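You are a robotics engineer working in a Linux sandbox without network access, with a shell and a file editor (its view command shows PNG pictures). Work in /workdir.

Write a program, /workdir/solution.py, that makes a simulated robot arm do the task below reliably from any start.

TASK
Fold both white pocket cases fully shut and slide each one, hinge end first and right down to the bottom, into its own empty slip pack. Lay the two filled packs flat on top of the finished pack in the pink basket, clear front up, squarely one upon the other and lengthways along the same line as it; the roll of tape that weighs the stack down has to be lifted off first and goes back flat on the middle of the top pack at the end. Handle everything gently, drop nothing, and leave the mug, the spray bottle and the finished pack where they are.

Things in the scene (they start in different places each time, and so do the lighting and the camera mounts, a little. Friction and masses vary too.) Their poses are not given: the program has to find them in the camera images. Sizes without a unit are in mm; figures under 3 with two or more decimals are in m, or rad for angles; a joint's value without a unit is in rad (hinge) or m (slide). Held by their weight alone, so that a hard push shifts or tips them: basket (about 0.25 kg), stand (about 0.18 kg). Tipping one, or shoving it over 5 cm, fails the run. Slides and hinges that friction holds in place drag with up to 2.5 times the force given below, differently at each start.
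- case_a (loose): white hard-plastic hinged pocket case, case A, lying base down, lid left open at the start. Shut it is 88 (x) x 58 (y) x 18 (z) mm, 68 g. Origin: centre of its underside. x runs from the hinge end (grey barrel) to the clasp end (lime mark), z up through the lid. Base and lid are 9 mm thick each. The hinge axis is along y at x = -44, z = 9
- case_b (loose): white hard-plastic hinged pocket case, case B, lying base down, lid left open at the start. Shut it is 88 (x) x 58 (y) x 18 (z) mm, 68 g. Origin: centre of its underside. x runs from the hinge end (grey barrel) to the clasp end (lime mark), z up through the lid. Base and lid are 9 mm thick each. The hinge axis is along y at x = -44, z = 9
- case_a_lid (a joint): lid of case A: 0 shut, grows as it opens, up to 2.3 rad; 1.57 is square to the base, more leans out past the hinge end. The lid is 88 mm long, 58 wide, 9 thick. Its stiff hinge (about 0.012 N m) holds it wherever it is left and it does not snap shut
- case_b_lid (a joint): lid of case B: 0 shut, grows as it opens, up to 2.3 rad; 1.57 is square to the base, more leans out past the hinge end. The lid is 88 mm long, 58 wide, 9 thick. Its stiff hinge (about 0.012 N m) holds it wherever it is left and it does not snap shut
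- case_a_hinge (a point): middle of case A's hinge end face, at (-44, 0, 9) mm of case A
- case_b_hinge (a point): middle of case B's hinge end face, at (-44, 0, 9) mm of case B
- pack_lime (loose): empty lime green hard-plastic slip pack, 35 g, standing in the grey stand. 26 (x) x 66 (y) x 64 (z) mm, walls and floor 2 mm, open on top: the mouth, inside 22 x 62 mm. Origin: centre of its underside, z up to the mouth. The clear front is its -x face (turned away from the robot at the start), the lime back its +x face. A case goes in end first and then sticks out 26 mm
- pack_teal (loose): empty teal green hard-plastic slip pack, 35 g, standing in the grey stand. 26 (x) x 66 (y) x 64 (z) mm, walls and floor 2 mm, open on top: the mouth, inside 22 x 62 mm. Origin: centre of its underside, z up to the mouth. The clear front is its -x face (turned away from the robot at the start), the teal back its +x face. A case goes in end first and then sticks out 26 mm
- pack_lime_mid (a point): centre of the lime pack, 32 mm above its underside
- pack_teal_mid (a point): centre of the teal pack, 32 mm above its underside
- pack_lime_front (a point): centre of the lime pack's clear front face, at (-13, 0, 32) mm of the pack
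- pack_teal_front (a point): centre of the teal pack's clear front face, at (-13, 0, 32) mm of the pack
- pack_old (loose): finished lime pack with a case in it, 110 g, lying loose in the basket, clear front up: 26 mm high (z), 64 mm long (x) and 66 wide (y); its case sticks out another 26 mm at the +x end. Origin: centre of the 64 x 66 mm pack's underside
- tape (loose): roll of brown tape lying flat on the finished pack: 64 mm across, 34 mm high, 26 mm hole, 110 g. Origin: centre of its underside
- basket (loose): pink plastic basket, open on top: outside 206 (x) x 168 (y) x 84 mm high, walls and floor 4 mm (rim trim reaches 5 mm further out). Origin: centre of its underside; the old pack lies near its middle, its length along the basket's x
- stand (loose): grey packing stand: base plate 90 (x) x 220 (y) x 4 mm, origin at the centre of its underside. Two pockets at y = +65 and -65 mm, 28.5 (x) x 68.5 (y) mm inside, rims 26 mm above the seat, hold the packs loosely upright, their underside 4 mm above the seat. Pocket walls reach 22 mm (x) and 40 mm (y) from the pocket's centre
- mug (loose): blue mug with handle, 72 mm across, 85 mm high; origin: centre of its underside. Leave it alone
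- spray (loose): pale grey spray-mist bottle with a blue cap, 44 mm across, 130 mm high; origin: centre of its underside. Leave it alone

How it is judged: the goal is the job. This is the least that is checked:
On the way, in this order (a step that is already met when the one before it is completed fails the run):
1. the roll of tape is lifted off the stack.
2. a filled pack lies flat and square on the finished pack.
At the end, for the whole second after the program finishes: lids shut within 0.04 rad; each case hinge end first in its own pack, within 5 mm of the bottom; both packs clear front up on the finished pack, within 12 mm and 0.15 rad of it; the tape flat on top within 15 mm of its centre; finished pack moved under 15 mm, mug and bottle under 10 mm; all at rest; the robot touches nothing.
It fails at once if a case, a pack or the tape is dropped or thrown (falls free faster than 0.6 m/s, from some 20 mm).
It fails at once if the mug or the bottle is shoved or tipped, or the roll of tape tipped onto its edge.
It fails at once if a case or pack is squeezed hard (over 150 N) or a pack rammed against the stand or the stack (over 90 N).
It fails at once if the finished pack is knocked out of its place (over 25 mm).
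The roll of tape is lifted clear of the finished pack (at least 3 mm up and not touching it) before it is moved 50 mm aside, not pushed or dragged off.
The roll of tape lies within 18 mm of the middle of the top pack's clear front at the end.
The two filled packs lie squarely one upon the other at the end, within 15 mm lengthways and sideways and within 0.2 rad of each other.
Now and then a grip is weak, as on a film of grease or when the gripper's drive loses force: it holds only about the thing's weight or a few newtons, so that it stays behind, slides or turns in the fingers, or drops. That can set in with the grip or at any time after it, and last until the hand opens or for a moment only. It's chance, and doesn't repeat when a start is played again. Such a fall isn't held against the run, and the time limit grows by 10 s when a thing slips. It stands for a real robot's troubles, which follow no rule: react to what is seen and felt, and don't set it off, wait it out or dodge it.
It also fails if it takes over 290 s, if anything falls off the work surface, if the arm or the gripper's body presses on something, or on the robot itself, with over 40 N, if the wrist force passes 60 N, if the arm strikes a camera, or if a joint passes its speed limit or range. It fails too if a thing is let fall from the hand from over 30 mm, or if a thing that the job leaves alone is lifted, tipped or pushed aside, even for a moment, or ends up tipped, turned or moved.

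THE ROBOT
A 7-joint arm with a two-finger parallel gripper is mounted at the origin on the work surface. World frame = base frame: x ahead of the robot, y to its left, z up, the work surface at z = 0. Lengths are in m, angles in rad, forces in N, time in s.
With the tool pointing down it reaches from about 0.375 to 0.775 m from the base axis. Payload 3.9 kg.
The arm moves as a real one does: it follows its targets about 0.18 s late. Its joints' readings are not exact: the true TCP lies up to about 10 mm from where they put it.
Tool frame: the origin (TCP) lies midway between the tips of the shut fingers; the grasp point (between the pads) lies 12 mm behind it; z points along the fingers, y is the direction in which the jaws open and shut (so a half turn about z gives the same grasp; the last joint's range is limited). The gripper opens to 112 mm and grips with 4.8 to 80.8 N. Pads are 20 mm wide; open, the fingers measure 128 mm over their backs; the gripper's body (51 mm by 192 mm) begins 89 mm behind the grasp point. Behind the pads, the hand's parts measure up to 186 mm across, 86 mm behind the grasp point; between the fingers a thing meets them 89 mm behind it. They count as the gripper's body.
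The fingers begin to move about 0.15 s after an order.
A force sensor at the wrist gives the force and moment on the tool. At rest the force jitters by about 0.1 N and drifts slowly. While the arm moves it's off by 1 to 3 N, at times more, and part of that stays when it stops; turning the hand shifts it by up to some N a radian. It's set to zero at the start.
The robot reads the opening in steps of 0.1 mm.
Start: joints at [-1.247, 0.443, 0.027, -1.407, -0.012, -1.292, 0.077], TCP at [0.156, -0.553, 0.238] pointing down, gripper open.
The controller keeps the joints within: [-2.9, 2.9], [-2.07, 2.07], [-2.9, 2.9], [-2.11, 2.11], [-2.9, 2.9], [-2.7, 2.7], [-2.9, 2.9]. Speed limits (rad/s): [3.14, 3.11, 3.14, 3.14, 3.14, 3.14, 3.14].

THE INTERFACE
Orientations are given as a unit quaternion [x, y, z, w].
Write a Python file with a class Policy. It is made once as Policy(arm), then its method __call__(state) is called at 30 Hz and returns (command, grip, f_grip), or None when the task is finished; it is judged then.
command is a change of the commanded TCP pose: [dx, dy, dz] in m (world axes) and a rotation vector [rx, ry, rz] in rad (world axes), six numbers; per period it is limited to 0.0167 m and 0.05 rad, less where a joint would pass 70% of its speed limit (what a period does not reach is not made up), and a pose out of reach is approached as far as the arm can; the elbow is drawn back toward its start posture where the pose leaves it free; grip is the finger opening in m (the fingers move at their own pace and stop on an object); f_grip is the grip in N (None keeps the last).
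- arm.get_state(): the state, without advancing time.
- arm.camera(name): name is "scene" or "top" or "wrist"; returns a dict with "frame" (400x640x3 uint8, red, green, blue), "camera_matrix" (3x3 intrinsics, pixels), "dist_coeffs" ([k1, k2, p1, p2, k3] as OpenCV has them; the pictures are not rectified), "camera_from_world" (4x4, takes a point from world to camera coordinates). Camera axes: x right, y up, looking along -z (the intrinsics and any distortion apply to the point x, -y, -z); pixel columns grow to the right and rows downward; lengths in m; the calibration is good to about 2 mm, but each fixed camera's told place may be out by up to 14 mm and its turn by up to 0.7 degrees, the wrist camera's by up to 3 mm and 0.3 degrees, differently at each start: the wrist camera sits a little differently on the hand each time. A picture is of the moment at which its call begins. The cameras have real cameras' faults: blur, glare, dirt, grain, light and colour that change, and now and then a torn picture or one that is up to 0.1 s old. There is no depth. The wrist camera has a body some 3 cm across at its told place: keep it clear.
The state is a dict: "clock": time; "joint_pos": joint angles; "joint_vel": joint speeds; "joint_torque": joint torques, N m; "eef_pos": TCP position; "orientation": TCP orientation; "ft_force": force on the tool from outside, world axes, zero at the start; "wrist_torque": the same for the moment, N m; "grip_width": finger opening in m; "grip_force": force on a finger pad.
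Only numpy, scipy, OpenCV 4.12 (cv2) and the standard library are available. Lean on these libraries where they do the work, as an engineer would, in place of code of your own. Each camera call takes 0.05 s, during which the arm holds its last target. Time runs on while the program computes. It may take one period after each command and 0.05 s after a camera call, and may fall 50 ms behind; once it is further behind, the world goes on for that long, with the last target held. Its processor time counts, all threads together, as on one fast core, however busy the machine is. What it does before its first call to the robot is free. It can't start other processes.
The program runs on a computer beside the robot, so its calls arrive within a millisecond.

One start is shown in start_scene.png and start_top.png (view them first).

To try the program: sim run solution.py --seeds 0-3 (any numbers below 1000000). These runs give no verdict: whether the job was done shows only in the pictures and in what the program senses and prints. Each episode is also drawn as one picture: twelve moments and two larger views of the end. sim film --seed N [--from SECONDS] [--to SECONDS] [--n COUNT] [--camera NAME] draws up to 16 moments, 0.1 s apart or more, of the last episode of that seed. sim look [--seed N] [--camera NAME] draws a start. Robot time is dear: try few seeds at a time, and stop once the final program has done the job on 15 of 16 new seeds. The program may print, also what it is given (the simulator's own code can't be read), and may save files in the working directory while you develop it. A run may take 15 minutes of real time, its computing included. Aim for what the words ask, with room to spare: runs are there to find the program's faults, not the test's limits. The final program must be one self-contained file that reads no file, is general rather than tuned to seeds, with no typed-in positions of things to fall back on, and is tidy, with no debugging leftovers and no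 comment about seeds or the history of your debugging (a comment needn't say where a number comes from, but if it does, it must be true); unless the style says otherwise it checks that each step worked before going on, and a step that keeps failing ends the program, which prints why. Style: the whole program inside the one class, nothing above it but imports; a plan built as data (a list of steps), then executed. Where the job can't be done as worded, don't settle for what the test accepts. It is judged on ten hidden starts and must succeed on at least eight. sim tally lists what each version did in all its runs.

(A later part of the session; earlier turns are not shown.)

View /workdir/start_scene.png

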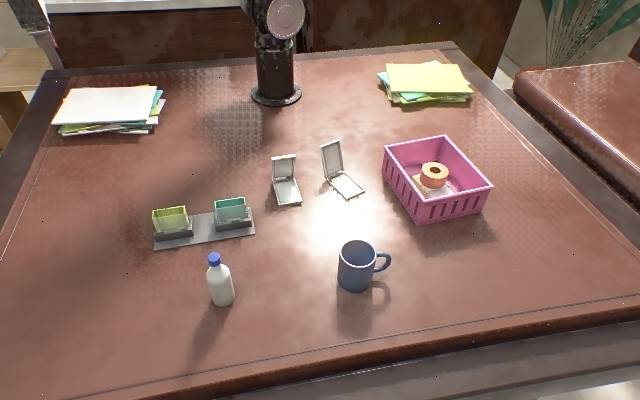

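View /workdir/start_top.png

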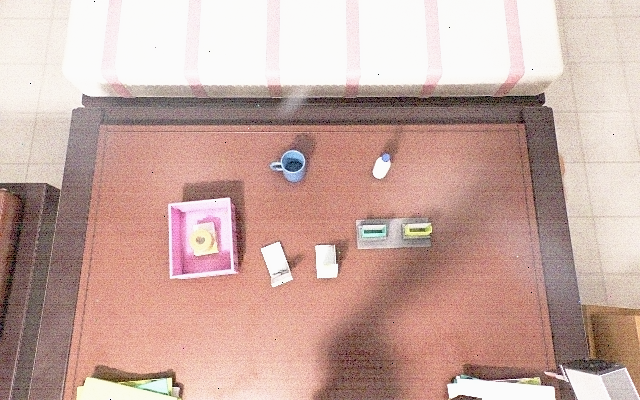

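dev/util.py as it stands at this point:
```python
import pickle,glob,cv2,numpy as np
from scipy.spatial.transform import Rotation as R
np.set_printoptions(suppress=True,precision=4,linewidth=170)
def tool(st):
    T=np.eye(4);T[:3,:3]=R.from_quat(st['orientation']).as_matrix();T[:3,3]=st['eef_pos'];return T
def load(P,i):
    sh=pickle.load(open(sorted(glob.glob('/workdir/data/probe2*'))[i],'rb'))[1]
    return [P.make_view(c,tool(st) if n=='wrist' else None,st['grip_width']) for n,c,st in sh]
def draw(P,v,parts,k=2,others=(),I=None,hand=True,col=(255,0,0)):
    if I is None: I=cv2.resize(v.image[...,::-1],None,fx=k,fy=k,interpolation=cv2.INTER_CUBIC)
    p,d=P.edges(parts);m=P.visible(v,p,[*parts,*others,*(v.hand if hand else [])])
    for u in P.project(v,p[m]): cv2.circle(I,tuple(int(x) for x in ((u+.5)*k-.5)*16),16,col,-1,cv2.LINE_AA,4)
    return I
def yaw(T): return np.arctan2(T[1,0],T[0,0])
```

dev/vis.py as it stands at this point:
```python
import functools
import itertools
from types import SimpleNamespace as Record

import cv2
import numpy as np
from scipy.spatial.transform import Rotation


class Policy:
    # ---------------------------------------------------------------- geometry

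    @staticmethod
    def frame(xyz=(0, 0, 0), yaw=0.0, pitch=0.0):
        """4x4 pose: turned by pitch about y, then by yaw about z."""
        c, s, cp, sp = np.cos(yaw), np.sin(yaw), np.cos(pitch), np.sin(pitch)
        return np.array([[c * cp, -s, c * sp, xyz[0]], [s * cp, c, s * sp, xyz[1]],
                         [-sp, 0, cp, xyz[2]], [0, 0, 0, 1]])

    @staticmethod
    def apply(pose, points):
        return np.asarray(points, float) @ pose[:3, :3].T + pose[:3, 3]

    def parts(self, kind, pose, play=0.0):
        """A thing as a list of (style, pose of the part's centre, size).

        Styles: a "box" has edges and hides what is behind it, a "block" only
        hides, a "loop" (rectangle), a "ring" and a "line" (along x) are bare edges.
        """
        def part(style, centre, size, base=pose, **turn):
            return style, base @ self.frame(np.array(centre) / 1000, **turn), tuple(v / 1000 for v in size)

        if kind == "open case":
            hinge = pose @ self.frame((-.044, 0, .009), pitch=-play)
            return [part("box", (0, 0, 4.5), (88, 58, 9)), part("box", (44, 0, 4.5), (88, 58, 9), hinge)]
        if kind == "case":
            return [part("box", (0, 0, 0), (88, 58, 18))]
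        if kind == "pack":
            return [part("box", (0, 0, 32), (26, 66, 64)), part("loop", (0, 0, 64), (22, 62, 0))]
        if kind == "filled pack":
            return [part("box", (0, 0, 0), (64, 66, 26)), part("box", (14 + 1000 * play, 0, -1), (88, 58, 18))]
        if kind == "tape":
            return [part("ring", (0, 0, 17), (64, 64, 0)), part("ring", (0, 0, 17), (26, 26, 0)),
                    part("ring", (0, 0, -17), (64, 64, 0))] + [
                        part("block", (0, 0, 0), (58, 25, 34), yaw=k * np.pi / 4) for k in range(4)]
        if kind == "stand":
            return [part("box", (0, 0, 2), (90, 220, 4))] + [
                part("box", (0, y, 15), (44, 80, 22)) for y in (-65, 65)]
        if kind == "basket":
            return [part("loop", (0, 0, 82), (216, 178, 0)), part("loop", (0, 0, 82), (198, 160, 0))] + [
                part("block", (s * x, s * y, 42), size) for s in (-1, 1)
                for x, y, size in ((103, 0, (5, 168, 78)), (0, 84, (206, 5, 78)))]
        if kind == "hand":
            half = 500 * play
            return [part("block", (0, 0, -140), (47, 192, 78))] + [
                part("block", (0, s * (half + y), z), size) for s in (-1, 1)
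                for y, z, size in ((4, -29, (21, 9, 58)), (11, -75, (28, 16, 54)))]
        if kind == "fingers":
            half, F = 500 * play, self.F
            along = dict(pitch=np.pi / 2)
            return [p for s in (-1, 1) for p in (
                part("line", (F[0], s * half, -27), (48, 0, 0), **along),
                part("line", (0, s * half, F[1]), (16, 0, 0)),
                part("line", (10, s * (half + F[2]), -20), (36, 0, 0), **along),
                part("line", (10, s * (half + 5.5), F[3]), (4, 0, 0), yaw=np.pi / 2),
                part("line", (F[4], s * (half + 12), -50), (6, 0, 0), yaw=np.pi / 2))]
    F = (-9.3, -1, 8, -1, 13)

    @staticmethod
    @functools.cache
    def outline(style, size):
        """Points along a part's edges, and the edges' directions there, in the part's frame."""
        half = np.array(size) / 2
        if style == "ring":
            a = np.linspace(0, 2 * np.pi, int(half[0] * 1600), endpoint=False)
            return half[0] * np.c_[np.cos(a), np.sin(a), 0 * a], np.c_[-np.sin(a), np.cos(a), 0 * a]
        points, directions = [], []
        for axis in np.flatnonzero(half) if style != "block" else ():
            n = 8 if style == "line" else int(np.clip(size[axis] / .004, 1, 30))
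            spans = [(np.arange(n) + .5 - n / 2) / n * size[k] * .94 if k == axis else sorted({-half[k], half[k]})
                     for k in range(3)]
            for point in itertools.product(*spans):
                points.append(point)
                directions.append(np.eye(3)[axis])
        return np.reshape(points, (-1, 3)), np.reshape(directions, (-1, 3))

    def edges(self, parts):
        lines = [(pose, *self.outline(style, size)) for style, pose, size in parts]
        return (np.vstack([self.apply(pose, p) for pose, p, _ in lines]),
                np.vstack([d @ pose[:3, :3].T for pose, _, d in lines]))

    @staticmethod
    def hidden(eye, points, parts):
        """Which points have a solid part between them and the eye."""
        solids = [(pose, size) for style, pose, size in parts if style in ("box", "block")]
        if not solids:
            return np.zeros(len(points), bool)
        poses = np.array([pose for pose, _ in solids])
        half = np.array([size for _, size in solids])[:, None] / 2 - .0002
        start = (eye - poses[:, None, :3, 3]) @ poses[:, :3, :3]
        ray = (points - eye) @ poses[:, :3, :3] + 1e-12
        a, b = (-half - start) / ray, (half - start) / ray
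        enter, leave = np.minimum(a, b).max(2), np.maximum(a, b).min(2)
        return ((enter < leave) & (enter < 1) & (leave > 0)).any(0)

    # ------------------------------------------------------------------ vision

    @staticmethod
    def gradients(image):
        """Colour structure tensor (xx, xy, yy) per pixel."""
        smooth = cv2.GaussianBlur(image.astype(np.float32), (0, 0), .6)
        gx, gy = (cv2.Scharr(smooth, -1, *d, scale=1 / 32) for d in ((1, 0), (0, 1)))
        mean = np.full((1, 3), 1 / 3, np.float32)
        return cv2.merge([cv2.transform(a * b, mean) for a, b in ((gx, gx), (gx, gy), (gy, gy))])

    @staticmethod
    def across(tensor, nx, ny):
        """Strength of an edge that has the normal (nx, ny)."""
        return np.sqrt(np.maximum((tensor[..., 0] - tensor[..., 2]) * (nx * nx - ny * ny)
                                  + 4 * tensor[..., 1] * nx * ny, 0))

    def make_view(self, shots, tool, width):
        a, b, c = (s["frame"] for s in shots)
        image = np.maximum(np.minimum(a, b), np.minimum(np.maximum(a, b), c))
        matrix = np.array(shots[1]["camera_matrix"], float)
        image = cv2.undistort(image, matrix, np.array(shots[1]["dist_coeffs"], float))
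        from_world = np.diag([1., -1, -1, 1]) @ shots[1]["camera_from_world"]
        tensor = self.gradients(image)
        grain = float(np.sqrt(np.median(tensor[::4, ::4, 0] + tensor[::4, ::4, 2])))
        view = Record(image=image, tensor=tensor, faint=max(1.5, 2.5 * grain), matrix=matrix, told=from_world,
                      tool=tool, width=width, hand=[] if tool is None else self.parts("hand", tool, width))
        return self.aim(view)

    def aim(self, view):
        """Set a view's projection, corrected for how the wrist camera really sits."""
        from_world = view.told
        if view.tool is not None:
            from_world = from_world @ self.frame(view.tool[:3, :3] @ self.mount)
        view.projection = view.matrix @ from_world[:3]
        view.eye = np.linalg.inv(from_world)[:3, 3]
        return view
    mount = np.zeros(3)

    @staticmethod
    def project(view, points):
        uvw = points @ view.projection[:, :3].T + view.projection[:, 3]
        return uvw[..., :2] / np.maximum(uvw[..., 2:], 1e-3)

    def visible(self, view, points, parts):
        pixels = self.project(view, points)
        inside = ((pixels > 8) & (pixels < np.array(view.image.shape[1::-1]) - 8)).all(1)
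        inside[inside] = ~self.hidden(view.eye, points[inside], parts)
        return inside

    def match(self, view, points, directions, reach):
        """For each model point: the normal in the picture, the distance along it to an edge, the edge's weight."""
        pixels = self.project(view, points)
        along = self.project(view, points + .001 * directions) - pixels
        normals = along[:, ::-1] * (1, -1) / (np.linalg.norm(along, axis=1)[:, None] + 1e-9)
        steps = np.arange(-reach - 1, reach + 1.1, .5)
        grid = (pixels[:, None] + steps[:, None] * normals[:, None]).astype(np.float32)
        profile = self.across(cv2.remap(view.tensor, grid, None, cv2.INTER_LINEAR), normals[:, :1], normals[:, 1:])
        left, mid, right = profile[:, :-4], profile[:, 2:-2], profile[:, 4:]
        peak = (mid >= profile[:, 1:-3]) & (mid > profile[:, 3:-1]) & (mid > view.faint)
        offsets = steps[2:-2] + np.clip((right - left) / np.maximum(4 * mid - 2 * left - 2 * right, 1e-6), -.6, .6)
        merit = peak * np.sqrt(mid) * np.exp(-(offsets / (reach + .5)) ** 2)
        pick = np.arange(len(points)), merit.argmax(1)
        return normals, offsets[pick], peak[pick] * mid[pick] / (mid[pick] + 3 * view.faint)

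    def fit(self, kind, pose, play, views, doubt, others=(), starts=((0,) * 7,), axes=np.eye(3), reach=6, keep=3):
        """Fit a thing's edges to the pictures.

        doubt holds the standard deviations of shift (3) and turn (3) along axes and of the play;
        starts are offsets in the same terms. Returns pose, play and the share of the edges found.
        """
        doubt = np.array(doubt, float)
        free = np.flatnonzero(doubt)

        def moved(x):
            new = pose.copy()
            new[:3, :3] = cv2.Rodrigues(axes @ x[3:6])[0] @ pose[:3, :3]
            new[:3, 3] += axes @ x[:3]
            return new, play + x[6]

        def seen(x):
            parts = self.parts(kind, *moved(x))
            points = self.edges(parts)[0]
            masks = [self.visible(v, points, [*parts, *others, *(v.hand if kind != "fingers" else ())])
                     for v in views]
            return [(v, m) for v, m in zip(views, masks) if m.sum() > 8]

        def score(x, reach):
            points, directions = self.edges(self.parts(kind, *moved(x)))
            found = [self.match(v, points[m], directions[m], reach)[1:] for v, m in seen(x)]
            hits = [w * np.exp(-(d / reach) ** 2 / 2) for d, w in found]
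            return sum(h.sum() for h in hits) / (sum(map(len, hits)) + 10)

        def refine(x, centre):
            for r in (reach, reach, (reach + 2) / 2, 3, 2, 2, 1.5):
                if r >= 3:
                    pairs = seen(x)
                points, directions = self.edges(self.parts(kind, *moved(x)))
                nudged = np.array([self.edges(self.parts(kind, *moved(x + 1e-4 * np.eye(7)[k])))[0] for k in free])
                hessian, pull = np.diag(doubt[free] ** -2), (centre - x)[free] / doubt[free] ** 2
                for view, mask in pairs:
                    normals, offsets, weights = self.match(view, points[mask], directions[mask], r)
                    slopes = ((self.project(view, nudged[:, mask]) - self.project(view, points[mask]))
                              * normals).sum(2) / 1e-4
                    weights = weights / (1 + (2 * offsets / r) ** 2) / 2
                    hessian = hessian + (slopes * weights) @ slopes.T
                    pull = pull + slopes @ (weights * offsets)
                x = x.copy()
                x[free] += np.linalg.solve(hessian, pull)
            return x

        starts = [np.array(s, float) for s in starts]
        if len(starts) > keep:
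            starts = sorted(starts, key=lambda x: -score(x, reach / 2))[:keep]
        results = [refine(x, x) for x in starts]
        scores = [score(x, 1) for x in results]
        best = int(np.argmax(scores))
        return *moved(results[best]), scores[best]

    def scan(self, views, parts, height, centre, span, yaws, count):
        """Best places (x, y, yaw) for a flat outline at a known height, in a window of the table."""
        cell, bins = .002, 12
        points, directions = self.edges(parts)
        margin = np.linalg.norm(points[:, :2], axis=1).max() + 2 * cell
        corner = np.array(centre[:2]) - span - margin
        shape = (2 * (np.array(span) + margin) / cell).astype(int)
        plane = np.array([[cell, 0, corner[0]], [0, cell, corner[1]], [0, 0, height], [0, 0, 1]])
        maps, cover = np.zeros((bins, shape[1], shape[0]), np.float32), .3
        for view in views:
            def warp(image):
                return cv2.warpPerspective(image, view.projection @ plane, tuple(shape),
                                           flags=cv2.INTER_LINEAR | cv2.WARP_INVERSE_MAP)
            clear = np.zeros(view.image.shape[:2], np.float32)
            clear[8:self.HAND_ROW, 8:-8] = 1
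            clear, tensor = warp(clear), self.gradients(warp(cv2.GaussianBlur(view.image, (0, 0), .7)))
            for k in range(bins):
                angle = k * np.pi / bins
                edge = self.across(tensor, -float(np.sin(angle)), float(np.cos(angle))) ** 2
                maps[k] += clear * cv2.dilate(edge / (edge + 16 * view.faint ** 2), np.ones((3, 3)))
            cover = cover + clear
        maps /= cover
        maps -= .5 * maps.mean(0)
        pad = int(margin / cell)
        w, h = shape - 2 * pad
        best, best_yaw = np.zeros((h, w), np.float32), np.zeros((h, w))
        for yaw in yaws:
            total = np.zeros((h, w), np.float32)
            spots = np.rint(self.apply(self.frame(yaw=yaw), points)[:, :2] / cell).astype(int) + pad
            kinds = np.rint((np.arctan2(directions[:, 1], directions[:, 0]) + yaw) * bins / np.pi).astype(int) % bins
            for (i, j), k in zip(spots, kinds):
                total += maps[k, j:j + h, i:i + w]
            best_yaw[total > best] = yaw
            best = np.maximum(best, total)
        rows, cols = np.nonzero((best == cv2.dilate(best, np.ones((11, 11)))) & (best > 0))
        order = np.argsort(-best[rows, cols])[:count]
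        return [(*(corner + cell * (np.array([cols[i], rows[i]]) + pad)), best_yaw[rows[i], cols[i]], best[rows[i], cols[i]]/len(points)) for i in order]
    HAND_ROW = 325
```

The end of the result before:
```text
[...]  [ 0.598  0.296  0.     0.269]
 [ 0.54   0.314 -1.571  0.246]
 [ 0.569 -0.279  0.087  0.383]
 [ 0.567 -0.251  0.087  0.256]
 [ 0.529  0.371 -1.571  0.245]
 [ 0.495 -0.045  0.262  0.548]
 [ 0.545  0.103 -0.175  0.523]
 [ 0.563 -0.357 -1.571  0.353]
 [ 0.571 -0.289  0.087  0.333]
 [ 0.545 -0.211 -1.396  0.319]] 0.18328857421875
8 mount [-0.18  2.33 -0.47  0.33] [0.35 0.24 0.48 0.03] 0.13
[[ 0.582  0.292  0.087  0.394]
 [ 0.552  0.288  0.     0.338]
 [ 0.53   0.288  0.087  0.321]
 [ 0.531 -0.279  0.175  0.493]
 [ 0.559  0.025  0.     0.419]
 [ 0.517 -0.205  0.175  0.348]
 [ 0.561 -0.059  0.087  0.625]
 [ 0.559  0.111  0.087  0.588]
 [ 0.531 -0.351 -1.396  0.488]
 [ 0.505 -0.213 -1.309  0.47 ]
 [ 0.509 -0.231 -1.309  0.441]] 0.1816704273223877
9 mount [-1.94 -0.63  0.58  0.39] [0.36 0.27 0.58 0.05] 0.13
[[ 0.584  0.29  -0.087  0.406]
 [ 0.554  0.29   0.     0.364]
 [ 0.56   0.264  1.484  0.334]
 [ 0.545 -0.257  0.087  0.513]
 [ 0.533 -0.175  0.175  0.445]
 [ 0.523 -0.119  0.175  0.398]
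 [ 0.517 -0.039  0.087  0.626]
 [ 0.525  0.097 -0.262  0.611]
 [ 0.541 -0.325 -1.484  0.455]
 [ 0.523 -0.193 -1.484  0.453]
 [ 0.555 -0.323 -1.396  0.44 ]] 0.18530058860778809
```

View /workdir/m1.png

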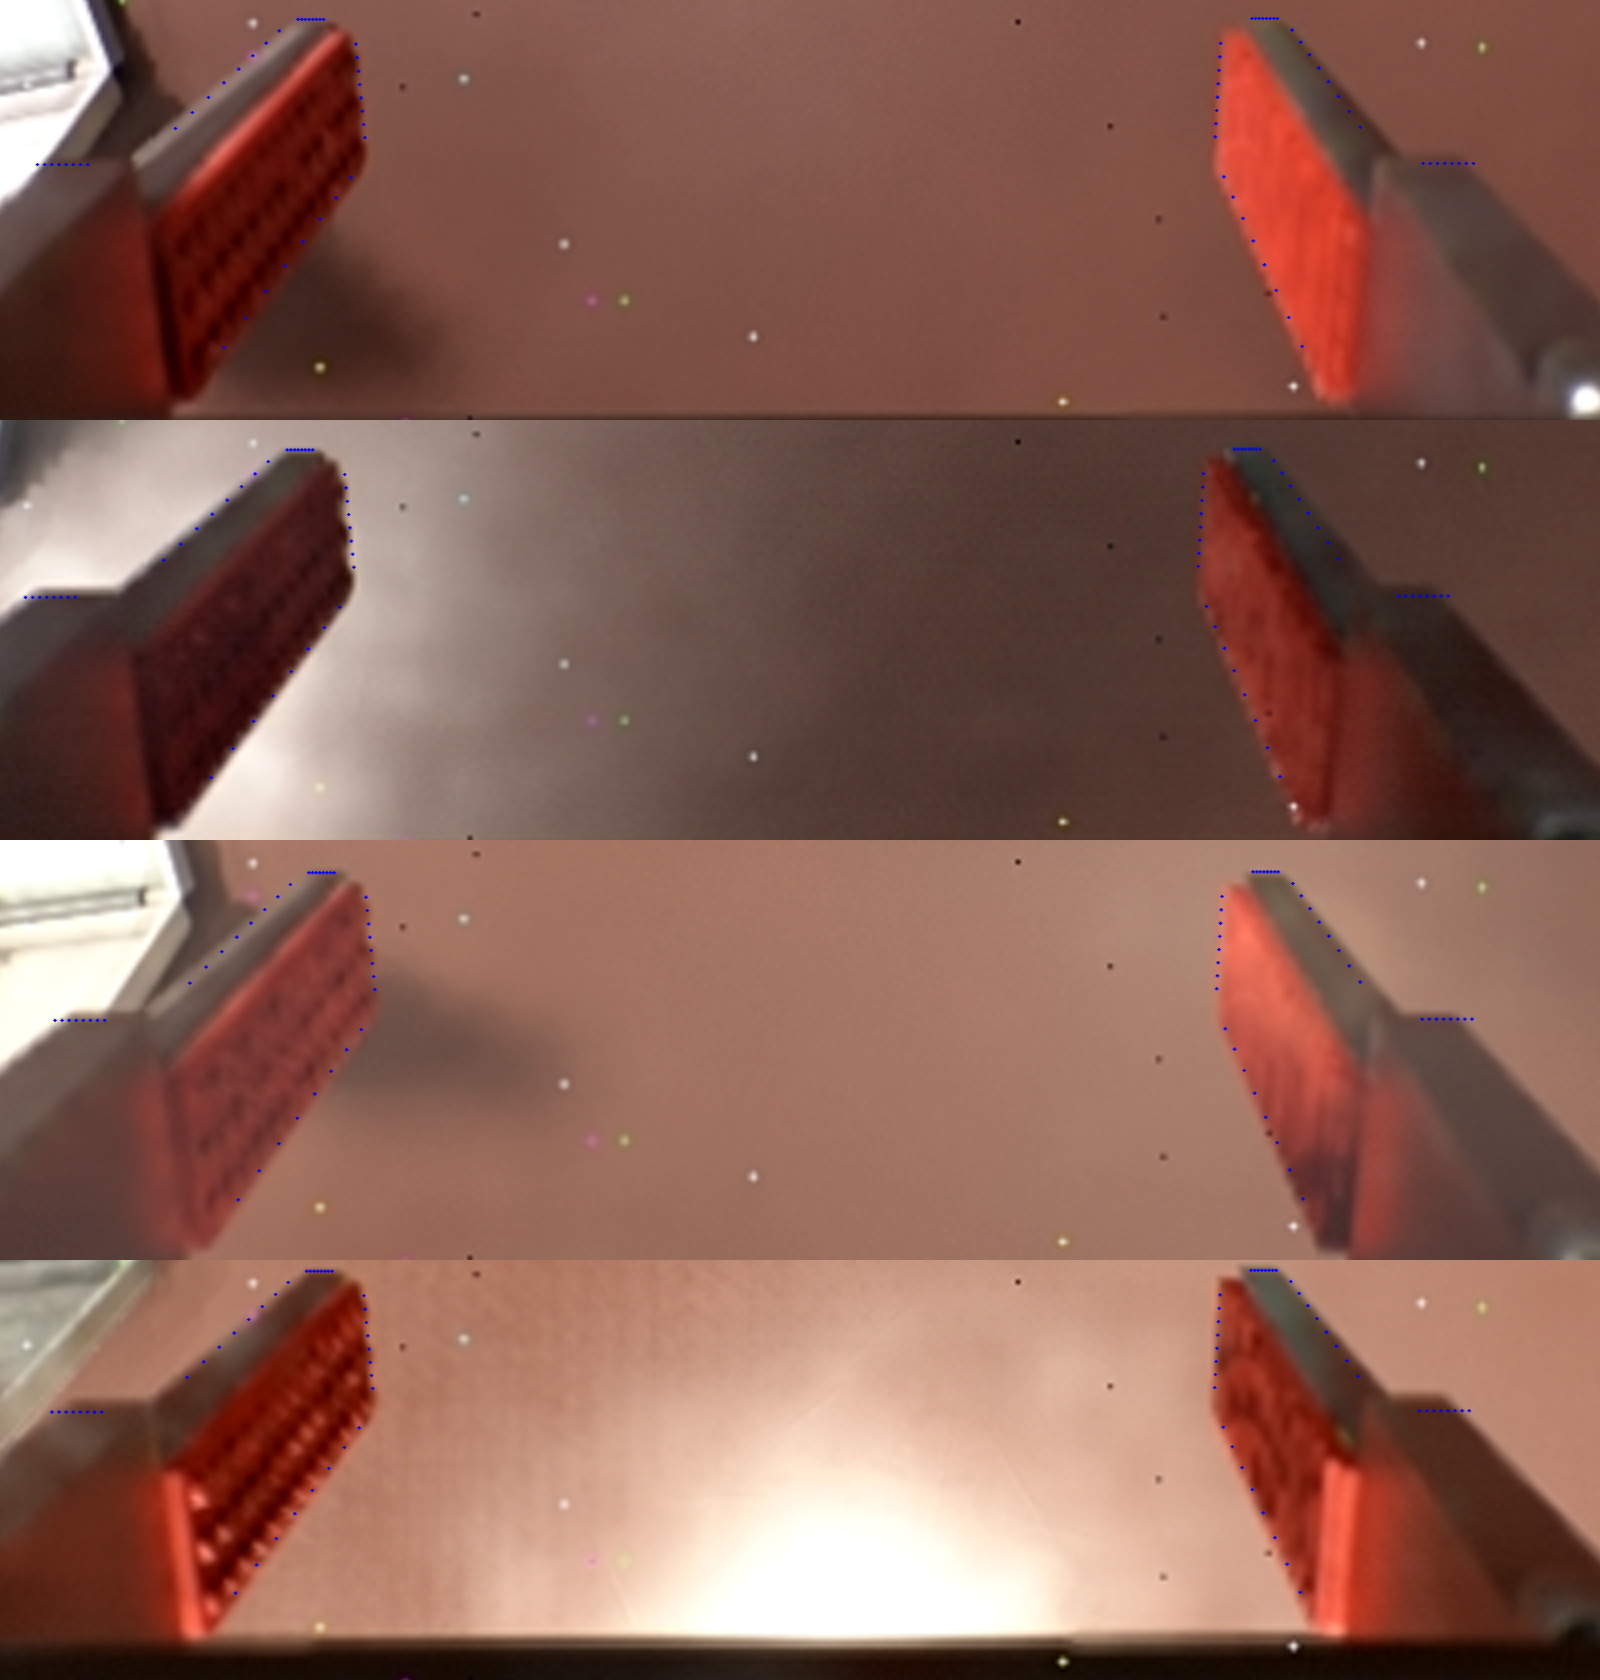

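```bash
cd /workdir; python3 - <<'EOF'
s=open('dev/vis.py').read()
a=s.index('        if kind == "fingers":');b=s.index('    @staticmethod\n    @functools.cache')
s=s[:a]+'''        if kind == "fingers":
            ends = np.array([np.array(edge) * (1, s, 1) + (0, s * 500 * play, 0)
                             for s in (-1, 1) for edge in self.FINGER_EDGES])
            return [part("line", (a + b) / 2, np.round(b - a, 3)) for a, b in ends]
    FINGER_EDGES = [[(-9.3,0,-3),(-9.3,0,-51)],[(-8,0,-1),(8,0,-1)],[(10,7.5,-3),(10,8,-38)],[(10,3,-1),(10,6,-1)],[(13,9,-49),(13,14,-49)],[(13,16,-52),(13,16,-80)]]

'''+s[b:]
s=s.replace('''        points, directions = [], []
        for axis''','''        if style == "line":
            return np.linspace(-half, half, 8), np.tile(half / np.linalg.norm(half), (8, 1))
        points, directions = [], []
        for axis''').replace('n = 8 if style == "line" else int(','n = int(')
open('dev/vis.py','w').write(s)
EOF
cat > dev/t2.py <<'EOF'
import sys,time; sys.path.insert(0,'dev')
from vis import *; from util import *
P=Policy(); VV=[load(P,i)[2:] for i in range(10)]
E=np.array(P.FINGER_EDGES,float); ax=[0,2,1,0,0,1]
for it in range(6):
    P.FINGER_EDGES=E; rows=[[] for e in E]; M=[];S=[]
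    for V in VV:
        P.mount=np.zeros(3); ms=[]
        for v in V:
            P.aim(v)
            T,_,s=P.fit('fingers',v.tool,v.width,[v],[.002]*3+[0]*4,reach=4,starts=[(x,y,0,0,0,0,0) for x in(-.002,0,.002) for y in (-.002,0,.002)],axes=v.tool[:3,:3]); ms.append(np.r_[v.tool[:3,:3].T@(T-v.tool)[:3,3],s/1000])
        ms=np.array(ms);M.append(np.median(ms,0)*1000);S.append(ms.std(0)*1000);P.mount=np.median(ms,0)[:3]
        for v in V:
            P.aim(v);parts=P.parts('fingers',v.tool,v.width)
            for k,pt in enumerate(parts):
                p,d=P.edges([pt]);n,o,w=P.match(v,p,d,3);e=k%len(E);sg=-1 if k<len(E) and ax[e]==1 else 1
                J=((P.project(v,p+sg*.001*v.tool[:3,ax[e]])-P.project(v,p))*n).sum(1)
                u=np.linspace(0,1,8);w=np.sqrt(w/(1+o*o));rows[e].append(np.c_[J*(1-u)*w,J*u*w,o*w])
    for e in range(len(E)):
        A=np.vstack(rows[e]);
        if e in (1,3,4): A=np.c_[A[:,0]+A[:,1],A[:,2]]
        x=np.linalg.lstsq(A[:,:-1],A[:,-1],rcond=None)[0];E[e,:,ax[e]]+=x
    print(np.mean(M,0).round(2),np.std(M,0).round(2),np.mean(S,0).round(2))
print(E.round(1).tolist());print(np.round(M,2))
EOF
python3 dev/t2.py
```

```text
[-0.68  1.09  0.13  0.34] [1.25 1.1  1.12 0.04] [0.4  0.21 0.76 0.05]
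[-0.75  1.06  0.35  0.42] [1.25 1.15 1.17 0.06] [0.29 0.15 0.53 0.07]
[-0.7   1.07  0.37  0.46] [1.24 1.14 1.17 0.06] [0.23 0.14 0.4  0.07]
[-0.65  1.1   0.39  0.47] [1.25 1.14 1.14 0.07] [0.21 0.13 0.37 0.07]
[-0.62  1.12  0.37  0.47] [1.24 1.14 1.12 0.06] [0.19 0.12 0.34 0.07]
[-0.6   1.12  0.38  0.47] [1.24 1.13 1.11 0.06] [0.19 0.12 0.33 0.07]
[[[-9.5, 0.0, -3.0], [-10.0, 0.0, -51.0]], [[-8.0, 0.0, -2.9], [8.0, 0.0, -2.9]], [[10.0, 7.7, -3.0], [10.0, 9.9, -38.0]], [[9.8, 3.0, -1.0], [9.8, 6.0, -1.0]], [[13.3, 9.0, -49.0], [13.3, 14.0, -49.0]], [[13.0, 13.9, -52.0], [13.0, 15.7, -80.0]]]
[[-0.03  1.38 -0.79  0.51]
 [-1.55 -0.85  0.02  0.49]
 [-2.42  1.72  0.45  0.41]
 [ 0.39  1.56  2.38  0.54]
 [ 2.07  1.97  1.62  0.46]
 [-0.38  0.61 -0.2   0.43]
 [-1.23  0.6   0.23  0.49]
 [-0.56  2.4  -1.51  0.34]
 [-0.26  2.52  0.09  0.49]
 [-2.04 -0.72  1.53  0.57]]
```

```bash
cd /workdir; python3 - <<'EOF'
import re
s=open('dev/vis.py').read()
s=re.sub(r'    FINGER_EDGES = .*\n','''    FINGER_EDGES = (((-9.5, 0, -3), (-10, 0, -51)), ((-8, 0, -2.9), (8, 0, -2.9)),
                    ((10, 7.7, -3), (10, 9.9, -38)), ((9.8, 3, -1), (9.8, 6, -1)),
                    ((13.3, 9, -49), (13.3, 14, -49)), ((13, 13.9, -52), (13, 15.7, -80)))
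''',s)
open('dev/vis.py','w').write(s)
EOF
cat > dev/t3.py <<'EOF'
import sys,time; sys.path.insert(0,'dev')
from vis import *; from util import *
P=Policy(); ims=[]
f=lambda T,p,s:'(%.1f %.1f %.1f yaw %.3f play %.2f sc %.2f)'%(*T[:3,3]*1000,yaw(T),p,s)
for i in range(10):
    P.mount=np.zeros(3); V=load(P,i); t=time.time()
    ms=[]
    for v in V[2:7]:
        T,_,s=P.fit('fingers',v.tool,v.width,[v],[.002]*3+[0]*4,reach=4,starts=[(x,y,0,0,0,0,0) for x in(-.002,0,.002) for y in (-.002,0,.002)],axes=v.tool[:3,:3]); ms.append(v.tool[:3,:3].T@(T-v.tool)[:3,3])
    P.mount=np.median(ms,0)
    for v in V:P.aim(v)
    S=V[3:7]; E=np.eye(4); Y=np.arange(-18,18)*np.pi/36
    D=[.01,.01,.01,0,0,.1,0]; Z=[(0,0,z,0,0,0,0) for z in (-.008,0,.008)]
    b=P.scan(S,[('loop',E,(.214,.176,0))],.082,(.53,0),(.15,.4),Y,3)
    s=P.scan(S,[('loop',E,(.09,.22,0))],.004,(.53,0),(.15,.4),Y,3)
    c=P.scan(S,[('loop',E,(.088,.058,0))],.009,(.53,0),(.15,.4),Y,2)
    B=P.fit('basket',P.frame((*b[0][:2],0),b[0][2]),0,S,D,starts=Z);print(i,'basket',f(*B));parts=P.parts('basket',B[0])
    St=P.fit('stand',P.frame((*s[0][:2],0),s[0][2]),0,S,D,starts=Z);print('  stand',f(*St),'tilted',f(*P.fit('stand',St[0],0,V[7:9],D,starts=Z)));sp=P.parts('stand',St[0]);parts+=sp
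    p2=[]
    for y in (.065,-.065):
        K=P.fit('pack',St[0]@P.frame((0,y,.004)),0,S,[.003,.003,.003,0,0,.03,0],others=sp,reach=4)
        K2=P.fit('pack',K[0],0,V[7:9],[.003,.003,.003,0,0,.03,0],others=sp,reach=5)
        print('  pack',f(*K),f(*K2));parts+=P.parts('pack',K[0]);p2+=P.parts('pack',K2[0])
    for x,y,a,_ in c:
        r=[P.fit('open case',P.frame((x,y,0),a+k),0,S,D[:6]+[.3],starts=[(0,)*6+(l,) for l in np.arange(.1,2.35,.1)],keep=2) for k in (0,np.pi)]
        C=max(r,key=lambda a:a[2]);print('  case',f(*C),round(min(a[2] for a in r),2));parts+=P.parts('open case',*C[:2])
    tp=P.scan(S,[('ring',E,(.064,.064,0)),('ring',E,(.026,.026,0))],.064,B[0][:2,3],(.06,.06),[0],2)
    Tp=P.fit('tape',P.frame((*tp[0][:2],.047)),0,S,[.01,.01,.01,0,0,0,0],others=parts);print('  tape',f(*Tp),np.array(tp)[:,3],round(time.time()-t,2));parts+=P.parts('tape',Tp[0])
    ims.append(np.hstack([draw(P,V[4],parts,2)[100:660,:1280],draw(P,V[6],parts,2)[0:560,300:800],draw(P,V[8],p2,3)[0:560,700:1200]]))
cv2.imwrite('m1.png',np.vstack([ims[k] for k in (1,4,7,9)]))
EOF
python3 dev/t3.py
```

View /workdir/m1.png

```text
0 basket (542.3 294.0 -2.4 yaw 0.009 play 0.00 sc 0.32)
  stand (553.8 -261.6 4.5 yaw 0.084 play 0.00 sc 0.44) tilted (555.0 -261.8 6.8 yaw 0.083 play 0.00 sc 0.38)
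  pack (547.0 -197.1 9.2 yaw 0.081 play 0.00 sc 0.46) (547.7 -196.8 10.6 yaw 0.058 play 0.00 sc 0.54)
  pack (558.3 -328.3 10.3 yaw 0.115 play 0.00 sc 0.48) (559.2 -327.3 12.0 yaw 0.088 play 0.00 sc 0.41)
  case (556.7 103.7 -1.8 yaw 2.805 play -0.01 sc 0.52) 0.5
  case (485.3 -37.7 1.8 yaw 0.210 play 1.77 sc 0.51) 0.47
  tape (546.0 286.4 54.0 yaw 0.000 play 0.00 sc 0.46) [0.567  0.3175] 0.68
1 basket (557.3 315.0 7.1 yaw 0.095 play 0.00 sc 0.26)
  stand (555.0 -265.3 5.0 yaw -0.089 play 0.00 sc 0.44) tilted (555.7 -265.3 6.6 yaw -0.088 play 0.00 sc 0.29)
  pack (560.0 -200.8 9.7 yaw -0.097 play 0.00 sc 0.52) (559.5 -200.4 9.1 yaw -0.090 play 0.00 sc 0.56)
  pack (548.2 -331.7 8.3 yaw -0.067 play 0.00 sc 0.51) (547.2 -331.9 8.1 yaw -0.079 play 0.00 sc 0.53)
  case (562.3 107.5 4.4 yaw -0.188 play -0.00 sc 0.51) 0.51
  case (496.0 -30.6 3.4 yaw -0.316 play -0.12 sc 0.52) 0.52
  tape (564.2 310.1 55.0 yaw 0.000 play 0.00 sc 0.34) [0.4945 0.306 ] 0.67
2 basket (547.7 289.8 -5.5 yaw -0.113 play 0.00 sc 0.36)
  stand (535.3 -262.6 4.8 yaw -0.045 play 0.00 sc 0.41) tilted (536.4 -262.7 6.2 yaw -0.045 play 0.00 sc 0.48)
  pack (537.2 -197.5 9.3 yaw -0.044 play 0.00 sc 0.42) (537.5 -197.3 9.7 yaw -0.046 play 0.00 sc 0.53)
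  pack (531.0 -329.8 8.0 yaw -0.019 play 0.00 sc 0.47) (531.4 -328.6 9.4 yaw -0.020 play 0.00 sc 0.52)
  case (493.6 -57.5 2.3 yaw 0.137 play 1.82 sc 0.50) 0.46
  case (510.6 113.3 3.1 yaw 0.287 play 1.95 sc 0.53) 0.53
  tape (556.8 296.7 51.4 yaw 0.000 play 0.00 sc 0.40) [0.5706 0.3038] 0.68
3 basket (575.1 307.7 -10.4 yaw -0.102 play 0.00 sc 0.44)
  stand (551.7 -261.9 4.7 yaw 0.186 play 0.00 sc 0.45) tilted (552.1 -261.8 5.9 yaw 0.185 play 0.00 sc 0.33)
  pack (539.0 -198.1 9.0 yaw 0.173 play 0.00 sc 0.47) (539.9 -198.1 10.8 yaw 0.175 play 0.00 sc 0.52)
  pack (563.2 -326.9 8.6 yaw 0.207 play 0.00 sc 0.61) (563.2 -326.3 10.0 yaw 0.187 play 0.00 sc 0.56)
  case (513.1 -53.3 0.3 yaw -3.034 play -0.00 sc 0.51) 0.44
  case (525.0 101.2 2.4 yaw -2.783 play -0.03 sc 0.54) 0.46
  tape (586.1 297.5 54.1 yaw 0.000 play 0.00 sc 0.40) [0.5072 0.2935] 0.68
4 basket (572.2 308.3 -4.1 yaw -0.073 play 0.00 sc 0.33)
  stand (539.0 -262.1 4.3 yaw 0.148 play 0.00 sc 0.36) tilted (540.8 -262.6 6.5 yaw 0.144 play 0.00 sc 0.40)
  pack (529.1 -197.8 9.1 yaw 0.142 play 0.00 sc 0.47) (529.8 -197.4 9.8 yaw 0.139 play 0.00 sc 0.61)
  pack (548.6 -327.4 10.5 yaw 0.169 play 0.00 sc 0.49) (549.1 -327.0 10.8 yaw 0.147 play 0.00 sc 0.60)
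  case (553.3 -61.2 1.4 yaw 0.303 play -0.06 sc 0.49) 0.48
  case (539.6 111.4 -1.6 yaw 2.728 play -0.01 sc 0.48) 0.46
  tape (569.0 313.5 53.6 yaw 0.000 play 0.00 sc 0.30) [0.5545 0.3782] 0.66
5 basket (569.1 313.5 6.9 yaw -0.074 play 0.00 sc 0.42)
  stand (541.6 -268.5 4.9 yaw 0.001 play 0.00 sc 0.40) tilted (542.9 -268.3 6.4 yaw -0.007 play 0.00 sc 0.36)
  pack (540.8 -203.5 9.4 yaw 0.000 play 0.00 sc 0.47) (541.4 -202.9 10.8 yaw -0.033 play 0.00 sc 0.52)
  pack (539.8 -335.3 7.9 yaw 0.029 play 0.00 sc 0.49) (540.7 -333.7 11.4 yaw 0.031 play 0.00 sc 0.49)
  case (534.6 -45.8 2.9 yaw 2.930 play -0.09 sc 0.52) 0.52
  case (488.5 101.8 2.6 yaw -2.815 play -0.01 sc 0.53) 0.53
  tape (570.4 317.9 53.1 yaw 0.000 play 0.00 sc 0.40) [0.5499 0.3515] 0.66
6 basket (551.6 320.5 -3.0 yaw 0.058 play 0.00 sc 0.43)
  stand (540.3 -271.5 5.9 yaw 0.112 play 0.00 sc 0.34) tilted (542.0 -271.4 6.6 yaw 0.111 play 0.00 sc 0.39)
  pack (532.3 -206.1 8.8 yaw 0.111 play 0.00 sc 0.37) (533.7 -206.1 10.4 yaw 0.100 play 0.00 sc 0.60)
  pack (547.3 -337.0 9.6 yaw 0.143 play 0.00 sc 0.52) (546.5 -336.9 8.2 yaw 0.117 play 0.00 sc 0.57)
  case (535.1 -48.6 0.5 yaw 2.905 play 0.04 sc 0.45) 0.45
  case (487.0 91.3 5.5 yaw -0.099 play 2.32 sc 0.42) 0.39
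  tape (560.8 312.6 56.5 yaw 0.000 play 0.00 sc 0.31) [0.5103 0.2782] 0.66
7 basket (565.5 294.0 7.3 yaw -0.035 play 0.00 sc 0.35)
  stand (570.7 -276.6 5.1 yaw 0.119 play 0.00 sc 0.33) tilted (571.0 -276.6 6.3 yaw 0.120 play 0.00 sc 0.22)
  pack (562.1 -212.2 10.0 yaw 0.126 play 0.00 sc 0.35) (562.8 -212.1 11.1 yaw 0.118 play 0.00 sc 0.52)
  pack (578.0 -343.2 8.1 yaw 0.129 play 0.00 sc 0.38) (578.2 -341.9 10.8 yaw 0.122 play 0.00 sc 0.51)
  case (494.5 -46.1 0.8 yaw 0.282 play -0.09 sc 0.40) 0.32
  case (546.6 102.2 4.4 yaw 2.990 play -0.03 sc 0.40) 0.4
  tape (573.2 292.0 54.6 yaw 0.000 play 0.00 sc 0.27) [0.3413 0.1708] 0.65
8 basket (581.3 292.2 10.7 yaw 0.054 play 0.00 sc 0.33)
  stand (531.6 -276.9 5.0 yaw 0.182 play 0.00 sc 0.41) tilted (533.1 -277.2 6.7 yaw 0.181 play 0.00 sc 0.36)
  pack (518.9 -213.4 9.5 yaw 0.183 play 0.00 sc 0.48) (517.9 -212.5 8.0 yaw 0.185 play 0.00 sc 0.53)
  pack (542.9 -342.6 9.9 yaw 0.199 play 0.00 sc 0.49) (543.2 -341.5 10.6 yaw 0.185 play 0.00 sc 0.55)
  case (558.5 -59.0 2.7 yaw -3.064 play 0.00 sc 0.50) 0.48
  case (557.7 112.6 4.3 yaw -3.105 play -0.05 sc 0.47) 0.46
  tape (579.8 296.0 53.7 yaw 0.000 play 0.00 sc 0.32) [0.5469 0.2734] 0.64
9 basket (583.1 289.0 7.4 yaw -0.094 play 0.00 sc 0.38)
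  stand (544.8 -256.5 3.6 yaw 0.122 play 0.00 sc 0.40) tilted (546.0 -256.9 6.2 yaw 0.120 play 0.00 sc 0.36)
  pack (536.1 -192.6 8.0 yaw 0.123 play 0.00 sc 0.47) (535.4 -192.3 7.5 yaw 0.121 play 0.00 sc 0.56)
  pack (552.3 -322.1 8.7 yaw 0.137 play 0.00 sc 0.58) (552.3 -322.0 9.7 yaw 0.122 play 0.00 sc 0.62)
  case (513.4 -39.3 0.5 yaw -3.073 play -0.11 sc 0.41) 0.4
  case (526.7 96.1 3.5 yaw -0.215 play -0.12 sc 0.47) 0.44
  tape (583.1 288.8 54.4 yaw 0.000 play 0.00 sc 0.38) [0.5369 0.3043] 0.65
```

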